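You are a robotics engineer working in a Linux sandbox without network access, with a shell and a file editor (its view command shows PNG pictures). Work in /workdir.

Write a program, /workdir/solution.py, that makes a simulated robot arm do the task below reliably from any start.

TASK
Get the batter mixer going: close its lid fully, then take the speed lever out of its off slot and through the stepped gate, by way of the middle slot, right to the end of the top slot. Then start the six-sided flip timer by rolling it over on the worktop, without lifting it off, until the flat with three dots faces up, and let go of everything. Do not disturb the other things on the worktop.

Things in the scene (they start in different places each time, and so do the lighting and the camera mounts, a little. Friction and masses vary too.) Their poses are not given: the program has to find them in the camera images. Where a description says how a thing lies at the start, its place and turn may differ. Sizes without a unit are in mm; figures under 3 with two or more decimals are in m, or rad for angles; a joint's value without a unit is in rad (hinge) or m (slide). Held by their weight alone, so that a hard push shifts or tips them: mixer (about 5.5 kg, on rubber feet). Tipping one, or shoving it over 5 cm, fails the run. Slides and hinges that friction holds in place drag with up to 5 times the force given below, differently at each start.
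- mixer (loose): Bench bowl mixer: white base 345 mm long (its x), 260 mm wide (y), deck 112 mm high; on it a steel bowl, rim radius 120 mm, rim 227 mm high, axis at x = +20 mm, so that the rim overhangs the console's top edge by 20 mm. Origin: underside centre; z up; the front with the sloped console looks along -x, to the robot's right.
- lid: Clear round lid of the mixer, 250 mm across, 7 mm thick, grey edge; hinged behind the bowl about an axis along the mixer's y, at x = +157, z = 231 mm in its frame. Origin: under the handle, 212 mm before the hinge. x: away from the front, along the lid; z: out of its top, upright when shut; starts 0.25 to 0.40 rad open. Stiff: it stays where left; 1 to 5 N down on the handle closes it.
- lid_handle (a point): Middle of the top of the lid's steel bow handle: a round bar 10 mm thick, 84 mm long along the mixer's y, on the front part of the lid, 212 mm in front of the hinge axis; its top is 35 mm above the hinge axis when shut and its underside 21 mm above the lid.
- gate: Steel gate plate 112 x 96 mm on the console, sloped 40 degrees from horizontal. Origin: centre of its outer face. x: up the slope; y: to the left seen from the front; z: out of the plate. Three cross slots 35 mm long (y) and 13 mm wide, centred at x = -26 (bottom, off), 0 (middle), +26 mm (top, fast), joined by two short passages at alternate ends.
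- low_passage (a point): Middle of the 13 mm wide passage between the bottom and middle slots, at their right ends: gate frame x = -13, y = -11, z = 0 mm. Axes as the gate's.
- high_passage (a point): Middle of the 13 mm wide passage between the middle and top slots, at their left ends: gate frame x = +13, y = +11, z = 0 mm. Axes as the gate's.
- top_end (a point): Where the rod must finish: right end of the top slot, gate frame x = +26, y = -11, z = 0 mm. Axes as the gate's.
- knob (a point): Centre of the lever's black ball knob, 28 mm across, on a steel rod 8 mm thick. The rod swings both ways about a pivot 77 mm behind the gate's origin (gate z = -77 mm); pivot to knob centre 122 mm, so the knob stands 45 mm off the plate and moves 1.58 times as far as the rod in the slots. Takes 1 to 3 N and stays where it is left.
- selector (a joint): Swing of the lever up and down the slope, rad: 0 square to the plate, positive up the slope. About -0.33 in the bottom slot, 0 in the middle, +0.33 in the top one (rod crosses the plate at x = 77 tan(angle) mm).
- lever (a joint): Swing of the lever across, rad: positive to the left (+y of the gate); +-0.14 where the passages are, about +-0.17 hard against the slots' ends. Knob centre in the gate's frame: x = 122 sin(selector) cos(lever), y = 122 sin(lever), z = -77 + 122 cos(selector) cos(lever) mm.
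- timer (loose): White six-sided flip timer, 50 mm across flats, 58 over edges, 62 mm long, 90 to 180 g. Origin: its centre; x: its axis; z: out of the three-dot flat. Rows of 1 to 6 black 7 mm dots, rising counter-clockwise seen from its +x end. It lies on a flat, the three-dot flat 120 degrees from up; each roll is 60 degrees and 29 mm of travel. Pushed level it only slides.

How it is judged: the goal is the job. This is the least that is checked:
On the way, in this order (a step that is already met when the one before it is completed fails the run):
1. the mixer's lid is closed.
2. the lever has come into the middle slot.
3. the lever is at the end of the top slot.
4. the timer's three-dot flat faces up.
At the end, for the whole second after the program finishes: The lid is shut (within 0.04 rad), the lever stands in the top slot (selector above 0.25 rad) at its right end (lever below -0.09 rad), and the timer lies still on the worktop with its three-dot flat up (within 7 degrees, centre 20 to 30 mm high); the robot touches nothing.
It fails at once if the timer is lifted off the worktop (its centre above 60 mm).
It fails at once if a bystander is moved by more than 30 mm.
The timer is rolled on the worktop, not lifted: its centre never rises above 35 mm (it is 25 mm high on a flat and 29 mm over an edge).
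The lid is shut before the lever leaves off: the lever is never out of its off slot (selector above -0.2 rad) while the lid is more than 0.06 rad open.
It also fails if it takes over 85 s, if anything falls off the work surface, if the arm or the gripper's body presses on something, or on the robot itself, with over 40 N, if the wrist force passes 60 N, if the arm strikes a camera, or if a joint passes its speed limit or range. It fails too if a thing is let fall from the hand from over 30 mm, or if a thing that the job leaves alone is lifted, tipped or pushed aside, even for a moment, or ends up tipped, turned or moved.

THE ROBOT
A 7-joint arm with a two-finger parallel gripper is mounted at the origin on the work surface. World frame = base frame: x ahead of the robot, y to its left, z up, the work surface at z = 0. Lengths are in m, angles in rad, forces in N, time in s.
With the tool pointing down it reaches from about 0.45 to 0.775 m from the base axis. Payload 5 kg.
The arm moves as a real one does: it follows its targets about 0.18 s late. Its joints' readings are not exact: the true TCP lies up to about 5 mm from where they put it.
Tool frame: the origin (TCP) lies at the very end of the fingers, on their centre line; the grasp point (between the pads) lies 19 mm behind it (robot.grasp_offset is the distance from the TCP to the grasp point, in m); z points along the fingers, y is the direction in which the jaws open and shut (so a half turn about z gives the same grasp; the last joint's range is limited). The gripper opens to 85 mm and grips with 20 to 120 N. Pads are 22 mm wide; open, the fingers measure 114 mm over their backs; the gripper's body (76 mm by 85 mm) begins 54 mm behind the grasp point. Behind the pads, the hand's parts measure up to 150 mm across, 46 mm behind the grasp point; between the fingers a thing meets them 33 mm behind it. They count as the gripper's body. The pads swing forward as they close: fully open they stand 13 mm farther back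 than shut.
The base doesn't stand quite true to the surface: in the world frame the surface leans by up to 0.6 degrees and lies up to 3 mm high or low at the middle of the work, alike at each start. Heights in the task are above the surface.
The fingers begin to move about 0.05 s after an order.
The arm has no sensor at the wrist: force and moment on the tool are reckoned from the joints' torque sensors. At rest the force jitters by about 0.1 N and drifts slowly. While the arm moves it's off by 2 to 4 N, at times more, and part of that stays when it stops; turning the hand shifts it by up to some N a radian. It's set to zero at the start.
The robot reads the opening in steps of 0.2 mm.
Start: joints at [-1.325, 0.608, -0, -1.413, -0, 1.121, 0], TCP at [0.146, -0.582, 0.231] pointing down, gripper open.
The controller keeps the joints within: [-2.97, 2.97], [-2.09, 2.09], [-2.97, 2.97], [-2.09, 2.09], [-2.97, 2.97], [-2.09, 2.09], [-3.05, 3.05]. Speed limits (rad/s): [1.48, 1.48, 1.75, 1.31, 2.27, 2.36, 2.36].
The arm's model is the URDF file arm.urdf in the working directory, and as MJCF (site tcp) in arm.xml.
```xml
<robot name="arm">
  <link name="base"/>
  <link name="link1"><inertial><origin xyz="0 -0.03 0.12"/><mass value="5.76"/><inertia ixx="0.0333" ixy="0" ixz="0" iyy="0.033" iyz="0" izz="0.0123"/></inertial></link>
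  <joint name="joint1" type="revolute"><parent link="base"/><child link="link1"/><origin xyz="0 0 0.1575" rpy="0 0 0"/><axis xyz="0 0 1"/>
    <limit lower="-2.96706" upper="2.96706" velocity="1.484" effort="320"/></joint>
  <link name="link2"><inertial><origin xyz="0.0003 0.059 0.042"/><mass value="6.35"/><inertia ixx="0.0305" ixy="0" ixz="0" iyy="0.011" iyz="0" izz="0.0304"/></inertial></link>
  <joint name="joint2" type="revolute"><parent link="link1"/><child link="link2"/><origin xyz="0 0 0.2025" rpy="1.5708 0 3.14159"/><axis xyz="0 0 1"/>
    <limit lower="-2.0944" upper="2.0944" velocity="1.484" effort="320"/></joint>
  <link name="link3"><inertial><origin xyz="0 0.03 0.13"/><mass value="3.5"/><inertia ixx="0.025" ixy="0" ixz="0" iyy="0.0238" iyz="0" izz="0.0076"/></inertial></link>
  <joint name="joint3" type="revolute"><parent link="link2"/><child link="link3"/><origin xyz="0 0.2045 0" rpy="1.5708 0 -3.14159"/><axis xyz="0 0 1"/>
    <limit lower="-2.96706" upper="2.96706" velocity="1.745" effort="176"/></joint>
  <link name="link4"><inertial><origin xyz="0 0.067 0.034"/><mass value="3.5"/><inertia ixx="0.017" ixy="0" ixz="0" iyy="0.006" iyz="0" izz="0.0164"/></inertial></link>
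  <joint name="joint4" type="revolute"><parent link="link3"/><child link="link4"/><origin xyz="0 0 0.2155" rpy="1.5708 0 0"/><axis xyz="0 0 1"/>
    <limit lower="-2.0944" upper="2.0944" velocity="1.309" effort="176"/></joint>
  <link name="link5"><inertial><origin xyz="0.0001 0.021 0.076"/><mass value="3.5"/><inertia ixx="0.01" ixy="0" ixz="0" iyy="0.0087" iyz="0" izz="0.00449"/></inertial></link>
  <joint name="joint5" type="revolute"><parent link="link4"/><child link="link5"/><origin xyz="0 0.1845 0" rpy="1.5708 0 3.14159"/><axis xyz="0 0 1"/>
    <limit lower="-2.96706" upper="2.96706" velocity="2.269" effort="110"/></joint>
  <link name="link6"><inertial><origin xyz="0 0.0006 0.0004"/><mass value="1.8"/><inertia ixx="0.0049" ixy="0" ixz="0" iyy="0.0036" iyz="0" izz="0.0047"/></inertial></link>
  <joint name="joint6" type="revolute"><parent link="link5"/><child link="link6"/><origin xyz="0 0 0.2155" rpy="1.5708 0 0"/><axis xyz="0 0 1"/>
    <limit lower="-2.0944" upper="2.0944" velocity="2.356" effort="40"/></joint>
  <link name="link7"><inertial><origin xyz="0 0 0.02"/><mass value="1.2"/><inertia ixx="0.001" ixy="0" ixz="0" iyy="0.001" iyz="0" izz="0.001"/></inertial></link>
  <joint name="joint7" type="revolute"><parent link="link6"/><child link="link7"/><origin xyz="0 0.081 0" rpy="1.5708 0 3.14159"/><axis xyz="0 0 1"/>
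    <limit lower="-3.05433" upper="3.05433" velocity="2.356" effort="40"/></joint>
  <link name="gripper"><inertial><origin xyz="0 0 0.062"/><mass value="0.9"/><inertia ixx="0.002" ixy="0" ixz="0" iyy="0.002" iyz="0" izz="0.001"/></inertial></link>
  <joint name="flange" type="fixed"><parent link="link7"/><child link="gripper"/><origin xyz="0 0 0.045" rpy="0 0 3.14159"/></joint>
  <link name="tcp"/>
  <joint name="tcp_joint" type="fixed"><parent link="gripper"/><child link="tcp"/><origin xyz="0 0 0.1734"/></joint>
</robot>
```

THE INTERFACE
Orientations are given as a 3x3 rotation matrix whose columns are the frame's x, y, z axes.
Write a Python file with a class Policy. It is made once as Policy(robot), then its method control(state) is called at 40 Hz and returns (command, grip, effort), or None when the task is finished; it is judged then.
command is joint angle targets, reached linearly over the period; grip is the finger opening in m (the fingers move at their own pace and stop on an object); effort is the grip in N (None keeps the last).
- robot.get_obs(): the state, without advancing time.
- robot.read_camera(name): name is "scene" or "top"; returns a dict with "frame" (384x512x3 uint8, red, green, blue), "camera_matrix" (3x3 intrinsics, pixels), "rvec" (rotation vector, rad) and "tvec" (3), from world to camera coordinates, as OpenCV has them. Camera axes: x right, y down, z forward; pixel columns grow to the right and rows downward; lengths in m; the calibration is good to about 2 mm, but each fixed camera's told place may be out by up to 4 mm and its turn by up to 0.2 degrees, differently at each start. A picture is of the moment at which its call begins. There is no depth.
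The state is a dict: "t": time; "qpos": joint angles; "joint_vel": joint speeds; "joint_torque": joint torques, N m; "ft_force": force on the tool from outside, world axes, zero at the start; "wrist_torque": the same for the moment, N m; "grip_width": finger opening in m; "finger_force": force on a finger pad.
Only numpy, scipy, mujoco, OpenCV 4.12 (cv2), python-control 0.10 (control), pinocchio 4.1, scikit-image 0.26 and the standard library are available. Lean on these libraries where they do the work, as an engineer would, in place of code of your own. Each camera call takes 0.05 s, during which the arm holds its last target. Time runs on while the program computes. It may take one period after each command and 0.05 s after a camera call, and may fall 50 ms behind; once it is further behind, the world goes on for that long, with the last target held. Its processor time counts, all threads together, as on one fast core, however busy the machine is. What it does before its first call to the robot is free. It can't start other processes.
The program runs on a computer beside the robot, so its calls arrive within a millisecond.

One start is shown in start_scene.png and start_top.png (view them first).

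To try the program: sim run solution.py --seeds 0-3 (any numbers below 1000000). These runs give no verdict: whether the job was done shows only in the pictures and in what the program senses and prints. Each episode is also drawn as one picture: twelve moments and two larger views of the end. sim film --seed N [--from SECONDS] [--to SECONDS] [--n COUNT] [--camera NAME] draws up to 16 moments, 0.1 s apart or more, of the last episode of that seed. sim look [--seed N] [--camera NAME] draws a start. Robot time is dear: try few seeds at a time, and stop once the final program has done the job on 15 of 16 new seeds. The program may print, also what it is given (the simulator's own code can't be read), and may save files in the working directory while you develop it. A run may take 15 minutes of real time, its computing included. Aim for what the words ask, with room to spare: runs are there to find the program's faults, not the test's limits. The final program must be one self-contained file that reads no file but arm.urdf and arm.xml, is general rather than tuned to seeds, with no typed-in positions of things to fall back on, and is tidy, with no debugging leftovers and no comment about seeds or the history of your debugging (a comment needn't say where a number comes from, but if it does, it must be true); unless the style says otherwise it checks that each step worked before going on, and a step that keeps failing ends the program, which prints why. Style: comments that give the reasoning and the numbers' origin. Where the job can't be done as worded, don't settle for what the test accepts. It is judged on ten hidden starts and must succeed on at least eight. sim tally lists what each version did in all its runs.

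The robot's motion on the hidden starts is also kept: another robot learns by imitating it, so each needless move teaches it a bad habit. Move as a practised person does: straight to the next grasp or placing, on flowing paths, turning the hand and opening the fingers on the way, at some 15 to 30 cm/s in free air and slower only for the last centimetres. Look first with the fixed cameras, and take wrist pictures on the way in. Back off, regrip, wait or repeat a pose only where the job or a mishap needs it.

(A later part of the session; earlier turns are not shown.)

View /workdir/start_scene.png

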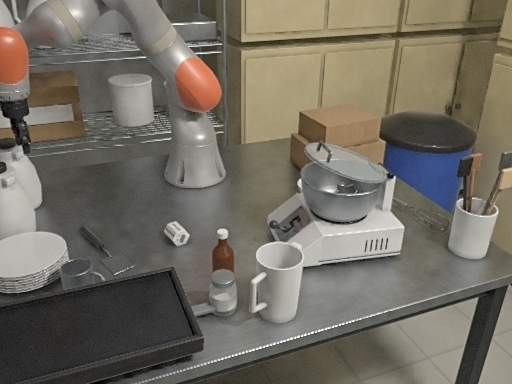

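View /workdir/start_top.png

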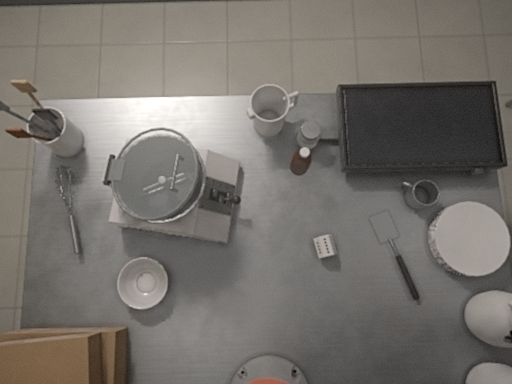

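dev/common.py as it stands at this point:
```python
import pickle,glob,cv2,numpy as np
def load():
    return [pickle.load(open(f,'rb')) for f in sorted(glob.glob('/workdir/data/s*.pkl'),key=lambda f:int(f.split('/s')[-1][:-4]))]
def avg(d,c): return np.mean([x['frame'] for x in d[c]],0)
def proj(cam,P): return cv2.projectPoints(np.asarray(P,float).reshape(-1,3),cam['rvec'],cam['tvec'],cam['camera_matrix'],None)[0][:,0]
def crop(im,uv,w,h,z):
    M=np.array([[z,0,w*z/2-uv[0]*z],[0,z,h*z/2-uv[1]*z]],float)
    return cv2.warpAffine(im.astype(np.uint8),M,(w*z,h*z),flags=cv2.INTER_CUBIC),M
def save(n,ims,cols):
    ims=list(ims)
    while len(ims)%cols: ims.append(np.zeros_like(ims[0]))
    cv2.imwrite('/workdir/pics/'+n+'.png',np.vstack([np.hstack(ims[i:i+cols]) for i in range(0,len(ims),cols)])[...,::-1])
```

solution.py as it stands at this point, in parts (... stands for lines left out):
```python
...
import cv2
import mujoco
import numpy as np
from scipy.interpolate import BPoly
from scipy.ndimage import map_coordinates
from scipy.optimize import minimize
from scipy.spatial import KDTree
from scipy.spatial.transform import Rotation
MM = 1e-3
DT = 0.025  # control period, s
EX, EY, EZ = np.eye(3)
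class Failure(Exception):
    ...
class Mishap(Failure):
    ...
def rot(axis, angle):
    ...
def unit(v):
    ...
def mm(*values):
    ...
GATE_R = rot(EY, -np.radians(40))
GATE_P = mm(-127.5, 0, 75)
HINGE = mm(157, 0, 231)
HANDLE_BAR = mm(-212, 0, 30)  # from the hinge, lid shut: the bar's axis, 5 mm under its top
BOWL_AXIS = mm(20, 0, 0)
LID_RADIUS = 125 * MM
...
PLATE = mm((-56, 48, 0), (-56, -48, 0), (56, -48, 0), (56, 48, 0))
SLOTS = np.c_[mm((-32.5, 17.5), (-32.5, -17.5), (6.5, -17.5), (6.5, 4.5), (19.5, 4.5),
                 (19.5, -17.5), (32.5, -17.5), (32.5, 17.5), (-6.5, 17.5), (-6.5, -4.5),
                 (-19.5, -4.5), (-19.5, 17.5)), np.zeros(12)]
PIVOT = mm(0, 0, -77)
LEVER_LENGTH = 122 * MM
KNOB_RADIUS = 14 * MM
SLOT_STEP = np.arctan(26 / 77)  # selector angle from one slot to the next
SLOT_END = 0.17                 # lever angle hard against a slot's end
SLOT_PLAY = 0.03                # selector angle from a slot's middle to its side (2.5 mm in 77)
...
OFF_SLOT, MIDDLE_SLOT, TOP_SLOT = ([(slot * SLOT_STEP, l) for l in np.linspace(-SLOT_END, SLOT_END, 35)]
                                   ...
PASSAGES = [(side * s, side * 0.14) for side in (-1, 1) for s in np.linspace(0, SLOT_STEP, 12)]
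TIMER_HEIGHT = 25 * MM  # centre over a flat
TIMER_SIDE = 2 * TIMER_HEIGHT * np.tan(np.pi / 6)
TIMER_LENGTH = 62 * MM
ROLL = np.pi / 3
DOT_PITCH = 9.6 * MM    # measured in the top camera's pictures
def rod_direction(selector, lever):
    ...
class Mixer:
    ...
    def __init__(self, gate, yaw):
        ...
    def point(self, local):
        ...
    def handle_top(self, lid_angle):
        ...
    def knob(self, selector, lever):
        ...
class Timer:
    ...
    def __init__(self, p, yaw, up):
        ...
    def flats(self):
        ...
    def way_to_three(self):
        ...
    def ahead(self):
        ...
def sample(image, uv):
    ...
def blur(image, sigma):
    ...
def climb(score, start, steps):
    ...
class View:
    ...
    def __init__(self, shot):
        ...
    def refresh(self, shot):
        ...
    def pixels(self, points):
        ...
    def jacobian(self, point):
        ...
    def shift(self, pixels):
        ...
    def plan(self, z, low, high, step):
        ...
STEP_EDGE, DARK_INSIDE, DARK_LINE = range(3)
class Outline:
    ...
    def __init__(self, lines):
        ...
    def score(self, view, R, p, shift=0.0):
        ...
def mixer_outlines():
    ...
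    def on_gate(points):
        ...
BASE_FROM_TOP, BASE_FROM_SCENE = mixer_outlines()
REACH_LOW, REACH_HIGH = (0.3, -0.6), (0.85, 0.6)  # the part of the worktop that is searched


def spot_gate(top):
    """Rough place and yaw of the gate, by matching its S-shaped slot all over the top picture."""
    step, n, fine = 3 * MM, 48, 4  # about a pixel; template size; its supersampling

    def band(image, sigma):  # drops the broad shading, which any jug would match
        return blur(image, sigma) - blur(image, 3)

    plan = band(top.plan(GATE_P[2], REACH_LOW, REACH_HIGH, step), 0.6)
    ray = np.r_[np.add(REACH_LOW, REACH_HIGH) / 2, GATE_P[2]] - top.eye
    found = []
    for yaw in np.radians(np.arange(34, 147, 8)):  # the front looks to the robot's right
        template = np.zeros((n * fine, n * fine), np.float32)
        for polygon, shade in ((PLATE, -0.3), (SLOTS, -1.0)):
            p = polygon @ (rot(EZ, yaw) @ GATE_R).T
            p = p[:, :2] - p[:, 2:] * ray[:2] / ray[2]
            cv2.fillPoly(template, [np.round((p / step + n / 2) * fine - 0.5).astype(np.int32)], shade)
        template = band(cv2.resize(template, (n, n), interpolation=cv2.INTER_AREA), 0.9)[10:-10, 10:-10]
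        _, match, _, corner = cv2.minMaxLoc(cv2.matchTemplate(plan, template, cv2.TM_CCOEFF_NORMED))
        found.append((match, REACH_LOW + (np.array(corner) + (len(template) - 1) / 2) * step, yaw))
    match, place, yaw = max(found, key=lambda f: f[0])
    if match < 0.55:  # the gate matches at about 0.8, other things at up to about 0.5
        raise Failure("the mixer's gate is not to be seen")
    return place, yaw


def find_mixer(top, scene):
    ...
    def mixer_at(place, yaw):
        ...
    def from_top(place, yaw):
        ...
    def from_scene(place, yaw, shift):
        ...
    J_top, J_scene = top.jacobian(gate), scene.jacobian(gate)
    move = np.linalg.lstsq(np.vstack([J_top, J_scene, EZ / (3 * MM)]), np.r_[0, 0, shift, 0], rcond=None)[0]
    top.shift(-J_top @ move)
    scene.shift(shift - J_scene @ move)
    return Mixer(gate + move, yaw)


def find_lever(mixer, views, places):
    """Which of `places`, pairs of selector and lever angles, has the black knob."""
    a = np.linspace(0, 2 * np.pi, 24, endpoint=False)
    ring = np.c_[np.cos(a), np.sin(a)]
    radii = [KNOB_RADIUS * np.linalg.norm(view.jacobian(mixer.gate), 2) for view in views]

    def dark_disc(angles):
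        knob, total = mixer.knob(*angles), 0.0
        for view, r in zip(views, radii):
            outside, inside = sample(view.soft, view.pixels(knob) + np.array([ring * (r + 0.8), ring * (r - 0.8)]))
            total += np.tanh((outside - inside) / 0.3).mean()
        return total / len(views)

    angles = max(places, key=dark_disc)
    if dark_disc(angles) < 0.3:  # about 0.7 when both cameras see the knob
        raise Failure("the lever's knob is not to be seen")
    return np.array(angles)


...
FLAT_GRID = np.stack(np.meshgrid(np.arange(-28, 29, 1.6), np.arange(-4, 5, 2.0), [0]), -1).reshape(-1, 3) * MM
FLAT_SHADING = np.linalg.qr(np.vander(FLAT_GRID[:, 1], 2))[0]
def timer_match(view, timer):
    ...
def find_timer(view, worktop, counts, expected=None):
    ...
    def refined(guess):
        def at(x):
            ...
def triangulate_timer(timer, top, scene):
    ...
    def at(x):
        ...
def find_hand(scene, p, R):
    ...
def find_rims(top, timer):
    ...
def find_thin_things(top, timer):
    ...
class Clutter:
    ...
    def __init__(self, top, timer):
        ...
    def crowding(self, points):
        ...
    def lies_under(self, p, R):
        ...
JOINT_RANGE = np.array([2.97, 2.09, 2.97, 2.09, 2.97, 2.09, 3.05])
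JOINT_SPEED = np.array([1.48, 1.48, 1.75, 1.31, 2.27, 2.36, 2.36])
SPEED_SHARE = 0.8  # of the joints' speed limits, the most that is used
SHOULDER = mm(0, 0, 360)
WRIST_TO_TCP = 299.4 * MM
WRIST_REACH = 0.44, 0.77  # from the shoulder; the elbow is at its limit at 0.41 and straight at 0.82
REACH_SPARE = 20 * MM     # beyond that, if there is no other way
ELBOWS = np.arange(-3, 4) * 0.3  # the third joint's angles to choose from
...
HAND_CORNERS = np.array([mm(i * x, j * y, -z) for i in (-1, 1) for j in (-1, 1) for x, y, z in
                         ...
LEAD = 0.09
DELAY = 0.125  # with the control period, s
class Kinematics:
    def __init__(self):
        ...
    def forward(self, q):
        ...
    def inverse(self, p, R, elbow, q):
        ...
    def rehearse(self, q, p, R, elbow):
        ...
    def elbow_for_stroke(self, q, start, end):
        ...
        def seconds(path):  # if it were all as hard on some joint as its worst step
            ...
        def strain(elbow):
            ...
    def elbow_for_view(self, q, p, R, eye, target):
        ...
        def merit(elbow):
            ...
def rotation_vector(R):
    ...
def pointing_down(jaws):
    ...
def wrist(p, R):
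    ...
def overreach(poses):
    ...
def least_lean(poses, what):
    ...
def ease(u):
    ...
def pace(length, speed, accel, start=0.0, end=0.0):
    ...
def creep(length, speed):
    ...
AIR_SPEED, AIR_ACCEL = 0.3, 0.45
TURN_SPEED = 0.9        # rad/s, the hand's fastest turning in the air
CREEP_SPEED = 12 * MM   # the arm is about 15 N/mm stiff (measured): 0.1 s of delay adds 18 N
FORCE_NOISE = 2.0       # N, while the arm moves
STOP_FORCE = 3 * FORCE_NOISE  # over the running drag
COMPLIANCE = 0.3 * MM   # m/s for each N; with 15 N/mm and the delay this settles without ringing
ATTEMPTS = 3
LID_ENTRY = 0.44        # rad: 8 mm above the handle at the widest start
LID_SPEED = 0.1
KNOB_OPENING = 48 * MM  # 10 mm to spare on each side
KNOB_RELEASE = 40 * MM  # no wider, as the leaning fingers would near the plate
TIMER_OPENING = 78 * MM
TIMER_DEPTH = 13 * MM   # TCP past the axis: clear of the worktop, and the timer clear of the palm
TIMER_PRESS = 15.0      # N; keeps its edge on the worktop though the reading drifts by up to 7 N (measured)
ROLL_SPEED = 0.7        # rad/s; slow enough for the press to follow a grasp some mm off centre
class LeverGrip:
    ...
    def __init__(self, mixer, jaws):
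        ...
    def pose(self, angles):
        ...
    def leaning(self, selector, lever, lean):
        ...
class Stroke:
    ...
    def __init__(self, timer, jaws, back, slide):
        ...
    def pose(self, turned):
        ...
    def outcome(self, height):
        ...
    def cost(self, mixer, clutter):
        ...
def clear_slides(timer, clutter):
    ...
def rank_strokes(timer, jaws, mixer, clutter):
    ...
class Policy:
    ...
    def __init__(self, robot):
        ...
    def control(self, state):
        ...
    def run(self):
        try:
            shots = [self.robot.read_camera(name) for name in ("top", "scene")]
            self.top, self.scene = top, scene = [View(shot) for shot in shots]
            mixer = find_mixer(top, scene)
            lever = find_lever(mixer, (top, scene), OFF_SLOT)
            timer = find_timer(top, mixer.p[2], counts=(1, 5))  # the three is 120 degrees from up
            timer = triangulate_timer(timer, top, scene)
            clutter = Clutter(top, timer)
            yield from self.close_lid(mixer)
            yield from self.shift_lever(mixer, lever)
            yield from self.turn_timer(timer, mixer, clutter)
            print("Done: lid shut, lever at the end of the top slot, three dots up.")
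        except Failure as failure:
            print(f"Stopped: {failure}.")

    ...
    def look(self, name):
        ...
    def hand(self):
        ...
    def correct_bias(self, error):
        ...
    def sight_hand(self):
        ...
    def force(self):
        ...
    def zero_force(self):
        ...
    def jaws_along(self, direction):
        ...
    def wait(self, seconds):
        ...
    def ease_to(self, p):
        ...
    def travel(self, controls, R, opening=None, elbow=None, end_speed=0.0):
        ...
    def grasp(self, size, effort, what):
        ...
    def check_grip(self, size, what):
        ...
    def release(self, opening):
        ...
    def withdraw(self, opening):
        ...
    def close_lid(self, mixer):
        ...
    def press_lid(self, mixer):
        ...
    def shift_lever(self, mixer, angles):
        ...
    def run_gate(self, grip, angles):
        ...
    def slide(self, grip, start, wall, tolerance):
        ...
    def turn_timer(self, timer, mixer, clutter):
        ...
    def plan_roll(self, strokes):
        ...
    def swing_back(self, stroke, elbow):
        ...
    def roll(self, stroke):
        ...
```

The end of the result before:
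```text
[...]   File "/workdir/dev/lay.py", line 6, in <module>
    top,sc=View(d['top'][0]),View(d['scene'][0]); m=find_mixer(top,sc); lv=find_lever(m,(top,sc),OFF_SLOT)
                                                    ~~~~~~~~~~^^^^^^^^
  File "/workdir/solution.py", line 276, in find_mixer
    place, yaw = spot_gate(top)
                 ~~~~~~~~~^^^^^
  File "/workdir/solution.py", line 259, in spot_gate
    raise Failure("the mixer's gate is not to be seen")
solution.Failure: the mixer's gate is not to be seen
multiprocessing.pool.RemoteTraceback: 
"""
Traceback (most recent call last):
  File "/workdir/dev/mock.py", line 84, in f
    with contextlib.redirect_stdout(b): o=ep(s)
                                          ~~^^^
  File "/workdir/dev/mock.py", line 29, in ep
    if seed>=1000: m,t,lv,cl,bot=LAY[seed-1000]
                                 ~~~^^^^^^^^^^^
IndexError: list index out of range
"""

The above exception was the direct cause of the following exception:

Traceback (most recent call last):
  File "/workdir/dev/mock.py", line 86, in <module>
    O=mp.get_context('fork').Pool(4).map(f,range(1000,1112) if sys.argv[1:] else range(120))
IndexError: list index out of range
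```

```bash
cd /workdir/dev && cat > gate.py <<'E'
import sys,os; sys.path.insert(0,'/workdir'); os.chdir('/workdir')
from common import *
import solution as S, inspect
from solution import *
src=inspect.getsource(S.spot_gate).split("    match, place, yaw = max")[0]+"    return found\n"; ns=dict(vars(S)); exec(src,ns)
R=[];D=load()
for i,d in enumerate(D):
    f=ns['spot_gate'](View(d['top'][0])); b=max(f,key=lambda f:f[0]); R.append((round(b[0],2),i if i<64 else i+36,b[1].round(2).tolist(),round(np.degrees(b[2])),i))
R.sort(); print(R[:14])
ims=[]
for r in R[:4]:
    f=D[r[4]]['top'][0]['frame']; ims.append(cv2.resize(f[90:280,80:380],None,fx=3,fy=3,interpolation=cv2.INTER_CUBIC)); cv2.putText(ims[-1],str(r[:4]),(5,25),0,.8,(255,255,0),2)
save('z1',ims,2)
E
OMP_NUM_THREADS=1 python gate.py
```

View /workdir/pics/z1.png

```text
[(0.52, 122, [0.56, 0.06], 82, 86), (0.62, 42, [0.57, 0.07], 90, 42), (0.69, 2, [0.49, 0.07], 66, 2), (0.72, 43, [0.59, 0.08], 90, 43), (0.72, 44, [0.55, 0.14], 98, 44), (0.73, 25, [0.53, 0.05], 66, 25), (0.74, 28, [0.54, 0.2], 82, 28), (0.74, 128, [0.54, 0.23], 82, 92), (0.75, 35, [0.62, 0.09], 82, 35), (0.75, 114, [0.59, 0.08], 82, 78), (0.75, 138, [0.6, 0.19], 90, 102), (0.76, 19, [0.51, 0.21], 74, 19), (0.76, 37, [0.62, 0.18], 90, 37), (0.76, 48, [0.58, 0.2], 90, 48)]
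```

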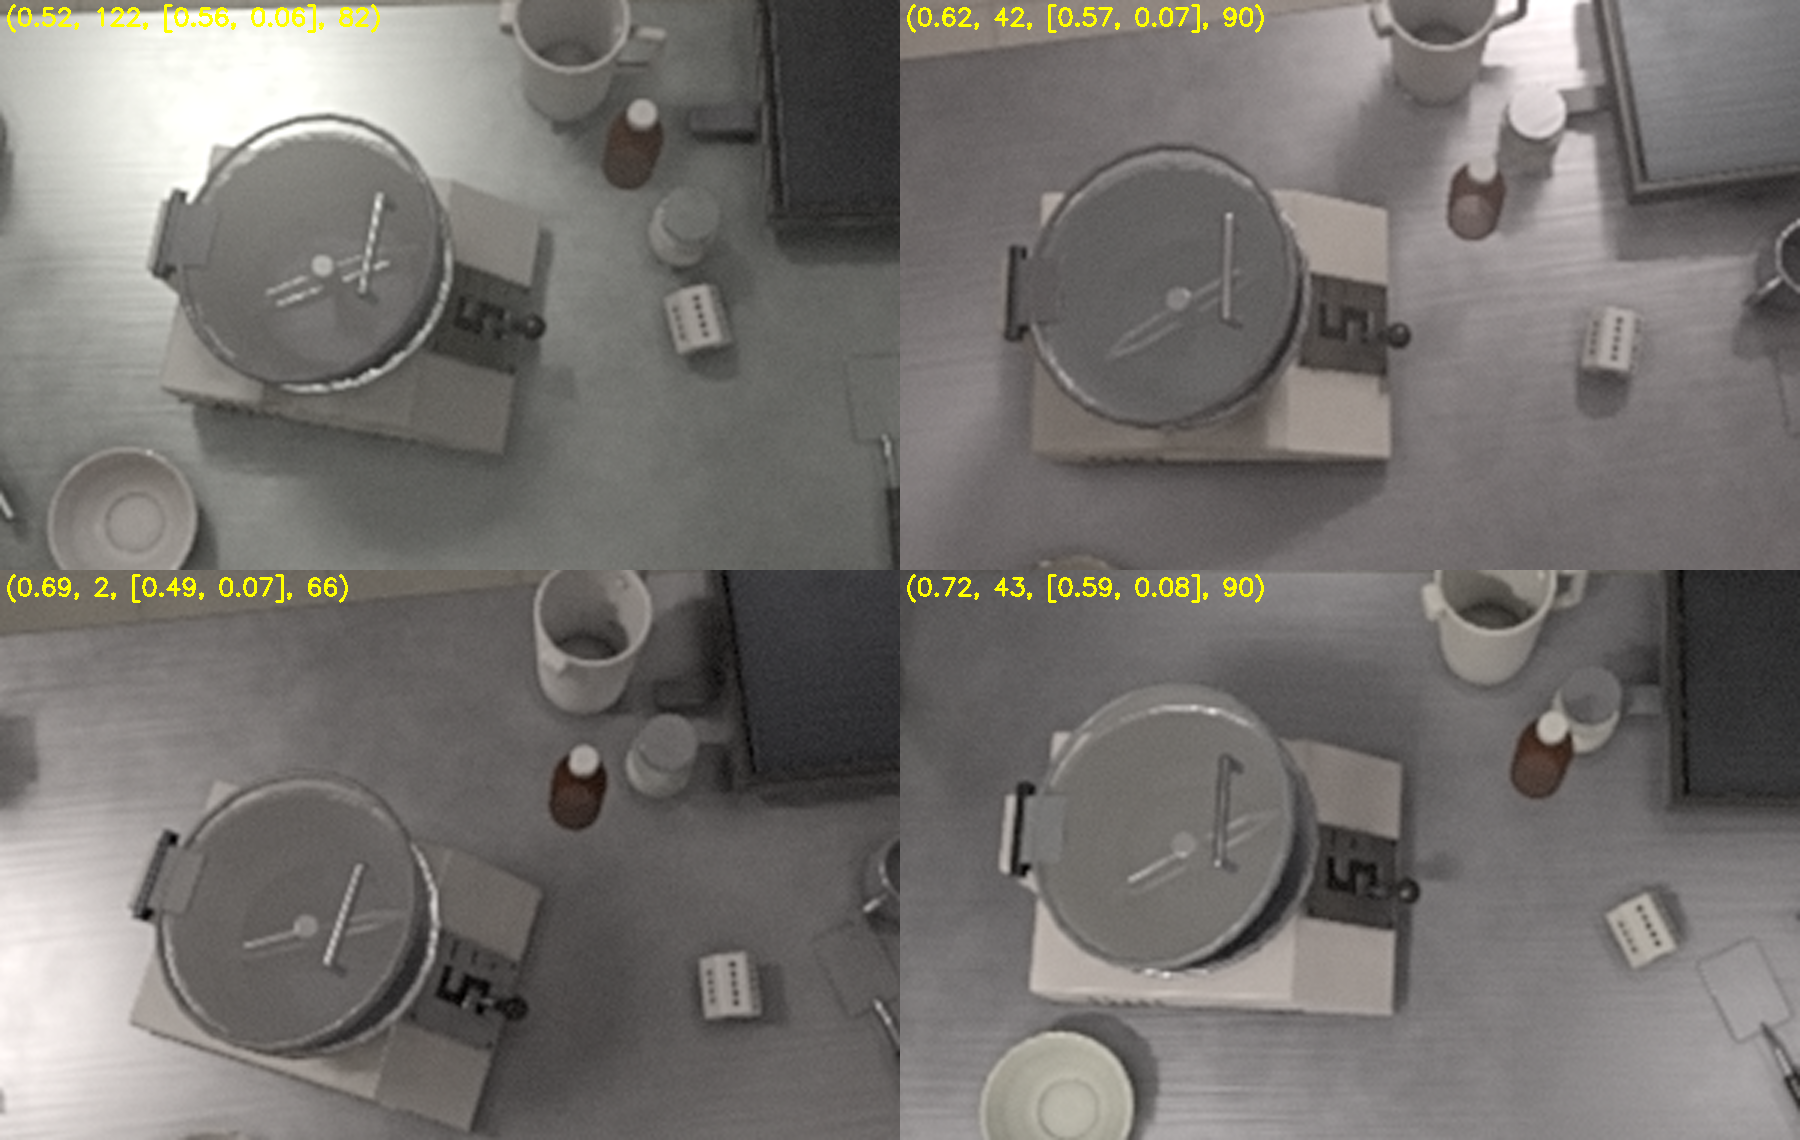

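```bash
cd /workdir/dev && cat > gate2.py <<'E'
import sys,os; sys.path.insert(0,'/workdir'); os.chdir('/workdir')
from common import *
from solution import *
D=load(); V=[View(d['top'][0]) for d in D]
def maps(top,sat,plate,crop,big):
    step, n, fine = 3 * MM, 48, 4
    band=lambda im,s: blur(im,s)-blur(im,big)
    plan = band(top.plan(GATE_P[2], REACH_LOW, REACH_HIGH, step), 0.6)
    if sat: plan=np.tanh(plan/sat)
    ray = np.r_[np.add(REACH_LOW, REACH_HIGH) / 2, GATE_P[2]] - top.eye
    M=0
    for yaw in np.radians(np.arange(34, 147, 8)):
        template = np.zeros((n * fine, n * fine), np.float32)
        for polygon, shade in ((PLATE, plate), (SLOTS, -1.0)):
            p = polygon @ (rot(EZ, yaw) @ GATE_R).T
            p = p[:, :2] - p[:, 2:] * ray[:2] / ray[2]
            cv2.fillPoly(template, [np.round((p / step + n / 2) * fine - 0.5).astype(np.int32)], shade)
        template = band(cv2.resize(template, (n, n), interpolation=cv2.INTER_AREA), 0.9)[crop:-crop, crop:-crop]
        if sat: template=np.tanh(template/.15)
        M=np.maximum(M,np.pad(cv2.matchTemplate(plan, template, cv2.TM_CCOEFF_NORMED),(len(template)//2,len(template)//2-1)))
    return M
T=[cv2.minMaxLoc(maps(v,0,-.3,10,3))[3] for v in V]
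for a in ((0,-.3,10,3),(.1,-.3,10,3),(.05,-.3,10,3),(.05,-.4,6,3),(.05,-.5,4,3),(.1,-.5,4,3),(.05,-.3,13,3)):
    o=[]
    for v,c in zip(V,T):
        M=maps(v,*a); t=M[c[1]-2:c[1]+3,c[0]-2:c[0]+3].max(); cv2.circle(M,c,4,0,-1); o.append((t,M.max()))
    o=np.array(o); print(a,'true',np.sort(o[:,0])[[0,1,2,56]].round(2),'false',np.sort(o[:,1])[[56,-2,-1]].round(2),'gap',np.sort(o[:,0]-o[:,1])[:3].round(2))
E
python gate2.py
```

```text
(0, -0.3, 10, 3) true [0.52 0.62 0.69 0.8 ] false [0.44 0.52 0.53] gap [0.08 0.17 0.27]
(0.1, -0.3, 10, 3) true [0.59 0.61 0.67 0.76] false [0.43 0.5  0.5 ] gap [0.18 0.19 0.21]
(0.05, -0.3, 10, 3) true [0.59 0.59 0.62 0.72] false [0.42 0.49 0.51] gap [0.17 0.18 0.18]
(0.05, -0.4, 6, 3) true [0.31 0.33 0.38 0.63] false [0.43 0.52 0.54] gap [-0.06 -0.03  0.01]
(0.05, -0.5, 4, 3) true [0.19 0.21 0.32 0.58] false [0.45 0.54 0.56] gap [-0.17 -0.17 -0.08]
(0.1, -0.5, 4, 3) true [0.24 0.26 0.31 0.59] false [0.44 0.54 0.56] gap [-0.13 -0.12 -0.07]
(0.05, -0.3, 13, 3) true [0.72 0.72 0.73 0.8 ] false [0.5  0.57 0.59] gap [0.17 0.21 0.22]
```

```bash
cd /workdir/dev && sed -i 's/^for a in .*/for a in ((.1,-.3,13,3),(.1,-.3,12,3),(.1,-.2,13,3),(.1,-.15,12,3),(.1,-.3,14,3),(.15,-.3,13,3)):/' gate2.py && python gate2.py
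```

```text
(0.1, -0.3, 13, 3) true [0.74 0.74 0.75 0.83] false [0.5  0.57 0.59] gap [0.19 0.22 0.23]
(0.1, -0.3, 12, 3) true [0.68 0.72 0.73 0.81] false [0.47 0.55 0.56] gap [0.2  0.21 0.22]
(0.1, -0.2, 13, 3) true [0.73 0.74 0.75 0.82] false [0.5  0.58 0.59] gap [0.17 0.21 0.21]
(0.1, -0.15, 12, 3) true [0.67 0.7  0.71 0.79] false [0.48 0.56 0.57] gap [0.14 0.17 0.22]
(0.1, -0.3, 14, 3) true [0.75 0.76 0.77 0.84] false [0.53 0.6  0.62] gap [0.19 0.21 0.23]
(0.15, -0.3, 13, 3) true [0.74 0.76 0.76 0.84] false [0.5  0.57 0.59] gap [0.21 0.23 0.23]
```

```bash
cd /workdir && python - <<'E'
s=open('solution.py').read()
def rep(a,b):
    global s
    assert s.count(a)==1,(a,s.count(a))
    s=s.replace(a,b)
rep('''    def band(image, sigma):  # drops the broad shading, which any jug would match
        return blur(image, sigma) - blur(image, 3)
''','''    def band(image, sigma):  # drops the broad shading, which any jug would match, and caps the glints
        return np.tanh((blur(image, sigma) - blur(image, 3)) / 0.15)
''')
rep("[10:-10, 10:-10]","[13:-13, 13:-13]")
rep("if match < 0.55:  # the gate matches at about 0.8, other things at up to about 0.5","if match < 0.62:  # the gate matches at 0.74 or more, other things at under 0.6 (measured)")
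open('solution.py','w').write(s)
E
cd dev; cp lay.pkl lay_old.pkl; cat > vm.py <<'E'
import sys,os; sys.path.insert(0,'/workdir'); os.chdir('/workdir')
from common import *
import solution as S, inspect
from solution import *
src=inspect.getsource(S.find_lever).split("    if dark_disc")[0]+"    return angles,dark_disc(angles)\n"; ns=dict(vars(S)); exec(src,ns)
O=pickle.load(open('dev/lay_old.pkl','rb'));R=[];ims=[]
for i,d in enumerate(load()):
    top,sc=View(d['top'][0]),View(d['scene'][0]); m=find_mixer(top,sc); a,k=ns['find_lever'](m,(top,sc),OFF_SLOT); t=find_timer(top,m.p[2],(1,5)); t2=triangulate_timer(t,top,sc)
    R.append((BASE_FROM_TOP.score(top,m.R,m.p),BASE_FROM_SCENE.score(sc,m.R,m.p),k,timer_match(top,t),t.up,m.p[2]*1e3,t2.p[2]*1e3,a[1],np.linalg.norm(m.gate-O[i][0].gate)*1e3 if i<64 else 0))
    if i>=64:
        C,M=crop(d['top'][0]['frame'],top.pixels(m.gate),56,50,4)
        for P in (SLOTS,PLATE): cv2.polylines(C,[(np.c_[top.pixels(P@m.gate_R.T+m.gate),np.ones(len(P))]@M.T).astype(np.int32)],True,(0,255,0))
        cv2.circle(C,tuple((M@np.r_[top.pixels(m.knob(*a)),1]).astype(int)),17,(255,0,0)); cv2.putText(C,str(i+36),(3,14),0,.5,(255,255,0)); ims.append(C)
np.set_printoptions(precision=2,suppress=True,linewidth=200); R=np.array(R); print(np.sort(R,0)[[0,1,2,56,-2,-1]]); print(R.argmin(0)); save('z2',ims,8)
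E
OMP_NUM_THREADS=1 python vm.py; OMP_NUM_THREADS=1 python lay.py; OMP_NUM_THREADS=1 python mock.py real | cut -c1-150
```

View /workdir/pics/z2.png

```text
[[ 0.38  0.45  0.53  0.85  5.   -3.9  19.94 -0.01  0.  ]
 [ 0.4   0.52  0.55  0.87  5.   -1.84 20.91 -0.01  0.  ]
 [ 0.41  0.53  0.56  0.88  5.   -1.72 21.1   0.    0.  ]
 [ 0.55  0.64  0.71  0.94  5.    1.3  24.64  0.09  0.  ]
 [ 0.72  0.78  0.83  0.97  5.    5.16 28.49  0.15  0.05]
 [ 0.74  0.79  0.86  0.97  5.    5.61 28.57  0.15  0.05]]
[ 86  94 110  62   0  74 105  59   0]
[(15, 0.06, 0.04, 303, [0.68, -0.05]), (25, 0.07, 0.01, 300, [0.69, -0.09]), (21, 0.08, 0.03, 312, [0.69, -0.06]), (34, 0.09, 0.02, 306, [0.69, -0.05]), (36, 0.09, 0.05, 324, [0.69, -0.12]), (42, 0.09, 0.02, 337, [0.69, -0.08]), (66, 0.09, 0.04, 306, [0.67, -0.11]), (91, 0.09, 0.05, 300, [0.69, -0.07]), (107, 0.09, 0.02, 288, [0.68, -0.07]), (38, 0.11, 0.05, 305, [0.65, -0.07]), (41, 0.11, 0.03, 343, [0.73, -0.12]), (49, 0.11, 0.02, 291, [0.68, -0.07])]
[(16, 0.2, 0.05, 278, [0.68, -0.14]), (27, 0.17, 0.05, 274, [0.71, -0.05]), (36, 0.09, 0.05, 324, [0.69, -0.12]), (37, 0.21, 0.05, 276, [0.63, 0.04]), (38, 0.11, 0.05, 305, [0.65, -0.07]), (39, 0.17, 0.05, 201, [0.72, -0.08])]
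[[ 0.63 -0.16]
 [ 0.65 -0.14]
 [ 0.69 -0.09]
 [ 0.73 -0.05]
 [ 0.75  0.04]]
spd [0.54 0.62 0.71 0.78 0.8 ]
    1050 0.799 (['turn_timer', 'swing_back'], 4) [0.58 0.16] [ 0.56 -0.2  49.13 90.61]
    1065 0.798 (['turn_timer', 'swing_back'], 4) [0.64 0.13] [ 0.48 -0.11 19.12 87.21]
    1043 0.798 (['turn_timer', 'swing_back'], 4) [0.58 0.08] [ 0.54 -0.22 26.23 88.79]
lim [0.05 0.08 0.12 0.32 0.44]
    1034 0.046 (['turn_timer', 'travel'], 3) [0.55 0.22] [ 0.52 -0.24 33.41 85.18]
    1065 0.067 (['turn_timer', 'travel'], 3) [0.64 0.13] [ 0.48 -0.11 19.12 87.21]
    1050 0.068 (['turn_timer', 'travel'], 3) [0.58 0.16] [ 0.56 -0.2  49.13 90.61]
clr [0.02 0.02 0.02 0.02 0.02]
    1018 0.015 ['slide', '237/13.0'] [0.48 0.12] [  0.56  -0.22 336.59  61.31]
    1011 0.016 ['slide', '216/13.1'] [0.49 0.2 ] [  0.51  -0.16 337.33  73.14]
    1002 0.016 ['slide', '172/12.8'] [0.49 0.07] [  0.47  -0.2  357.85  66.67]
slow [ 0.  0.  0.  5. 33.]
    1065 33 (['turn_timer', 'swing_back'], 4) [0.64 0.13] [ 0.48 -0.11 19.12 87.21]
    1110 19 (['run_gate', 'slide'], 4) [0.6  0.14] [ 0.57 -0.28 30.31 71.6 ]
    1080 13 (['turn_timer', 'swing_back'], 4) [0.53 0.11] [ 0.59 -0.19 39.85 69.4 ]
t [24.47 24.95 25.47 26.04 26.9 ]
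    1037 26.9 (['turn_timer', 'swing_back'], 3) [0.62 0.19] [ 0.47 -0.18 41.79 89.27]
    1105 26.625 (['run_gate', 'slide'], 4) [0.58 0.18] [ 0.52 -0.22 12.37 64.54]
    1005 26.4 (['run_gate', 'slide'], 4) [0.53 0.22] [ 0.48 -0.24  5.84 74.53]
pl [0.01 0.01 0.02 0.02 0.02]
    1018 0.007 ['travel', '125/14.6'] [0.48 0.12] [  0.56  -0.22 336.59  61.31]
    1011 0.01 ['travel', '124/14.7'] [0.49 0.2 ] [  0.51  -0.16 337.33  73.14]
    1002 0.01 ['travel', '104/14.3'] [0.49 0.07] [  0.47  -0.2  357.85  66.67]
bot [-0.02  0.01  0.06  0.11  0.16]
    1033 -0.02 ['turn_timer', 'roll', '-12/22.3'] [0.5  0.13] [  0.55  -0.19 333.36  68.27]
    1075 -0.017 ['turn_timer', 'roll', '1/22.2'] [0.59 0.14] [  0.57  -0.25 338.4   83.92]
    1090 -0.007 ['turn_timer', 'travel', '-7/17.8'] [0.51 0.21] [ 0.58 -0.2  24.02 90.92]
    1055 -0.002 ['turn_timer', 'roll', '5/18.0'] [0.54 0.2 ] [  0.6   -0.2  341.41  72.58]
    1074 -0.001 ['turn_timer', 'roll', '3/18.0'] [0.62 0.19] [ 0.59 -0.21 -2.54 85.25]
    1045 0.001 ['turn_timer', 'travel', '1/17.4'] [0.63 0.11] [ 0.59 -0.17 19.22 83.44]
    1053 0.002 ['turn_timer', 'travel', '2/17.0'] [0.59 0.17] [  0.59  -0.13 351.92  92.19]
    1028 0.003 ['turn_timer', 'travel', '3/17.5'] [0.54 0.2 ] [  0.61  -0.13 359.22  76.1 ]
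    1073 0.003 ['turn_timer', 'travel', '3/17.1'] [0.61 0.21] [ 0.57 -0.22 30.89 79.56]
    1109 0.008 ['turn_timer', 'roll', '14/18.0'] [0.54 0.15] [  0.49  -0.27 324.1   81.64]
    1040 0.009 ['turn_timer', 'roll', '20/22.0'] [0.56 0.13] [  0.48  -0.22 324.88  58.95]
    1059 0.013 ['turn_timer', 'travel', '13/17.0'] [0.52 0.15] [  0.59  -0.2  356.34  72.49]
    1009 0.013 ['turn_timer', 'roll', '16/22.1'] [0.66 0.13] [  0.58  -0.26 349.15  90.36]
    1104 0.017 ['turn_timer', 'roll', '28/18.3'] [0.58 0.14] [  0.54  -0.27 334.59  71.27]
    1037 0.019 ['turn_timer', 'travel', '19/16.1'] [0.62 0.19] [ 0.47 -0.18 41.79 89.27]
    1108 0.019 ['turn_timer', 'roll', '26/17.6'] [0.57 0.1 ] [  0.55  -0.19 332.41  68.84]
    1070 0.02 ['run_gate', 'slide', '20/8.7'] [0.6  0.08] [ 0.52 -0.17  4.27 79.9 ]
    1081 0.022 ['turn_timer', 'travel', '22/16.5'] [0.58 0.06] [ 0.58 -0.16 14.18 83.51]
    1096 0.022 ['turn_timer', 'roll', '27/17.9'] [0.58 0.18] [ 0.57 -0.19 -4.65 85.82]
    1103 0.023 ['turn_timer', 'roll', '32/17.8'] [0.52 0.2 ] [  0.51  -0.14 323.17  67.38]
    1056 0.025 ['run_gate', 'slide', '25/8.8'] [0.62 0.09] [  0.54  -0.16 326.97  89.81]
    1023 0.026 ['turn_timer', 'roll', '31/17.7'] [0.56 0.14] [  0.53  -0.17 344.03  66.44]
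    1071 0.026 ['turn_timer', 'roll', '31/17.7'] [0.57 0.13] [  0.54  -0.2  339.03  85.11]
    1072 0.026 ['turn_timer', 'travel', '26/17.2'] [0.54 0.14] [ 0.61 -0.14 -0.53 71.06]
    1004 0.028 ['turn_timer', 'roll', '28/19.7'] [0.61 0.09] [ 0.55 -0.1  35.36 68.35]
    1064 0.03 ['withdraw', 'travel', '30/25.5'] [0.58 0.17] [ 0.51 -0.11 45.16 63.76]
```

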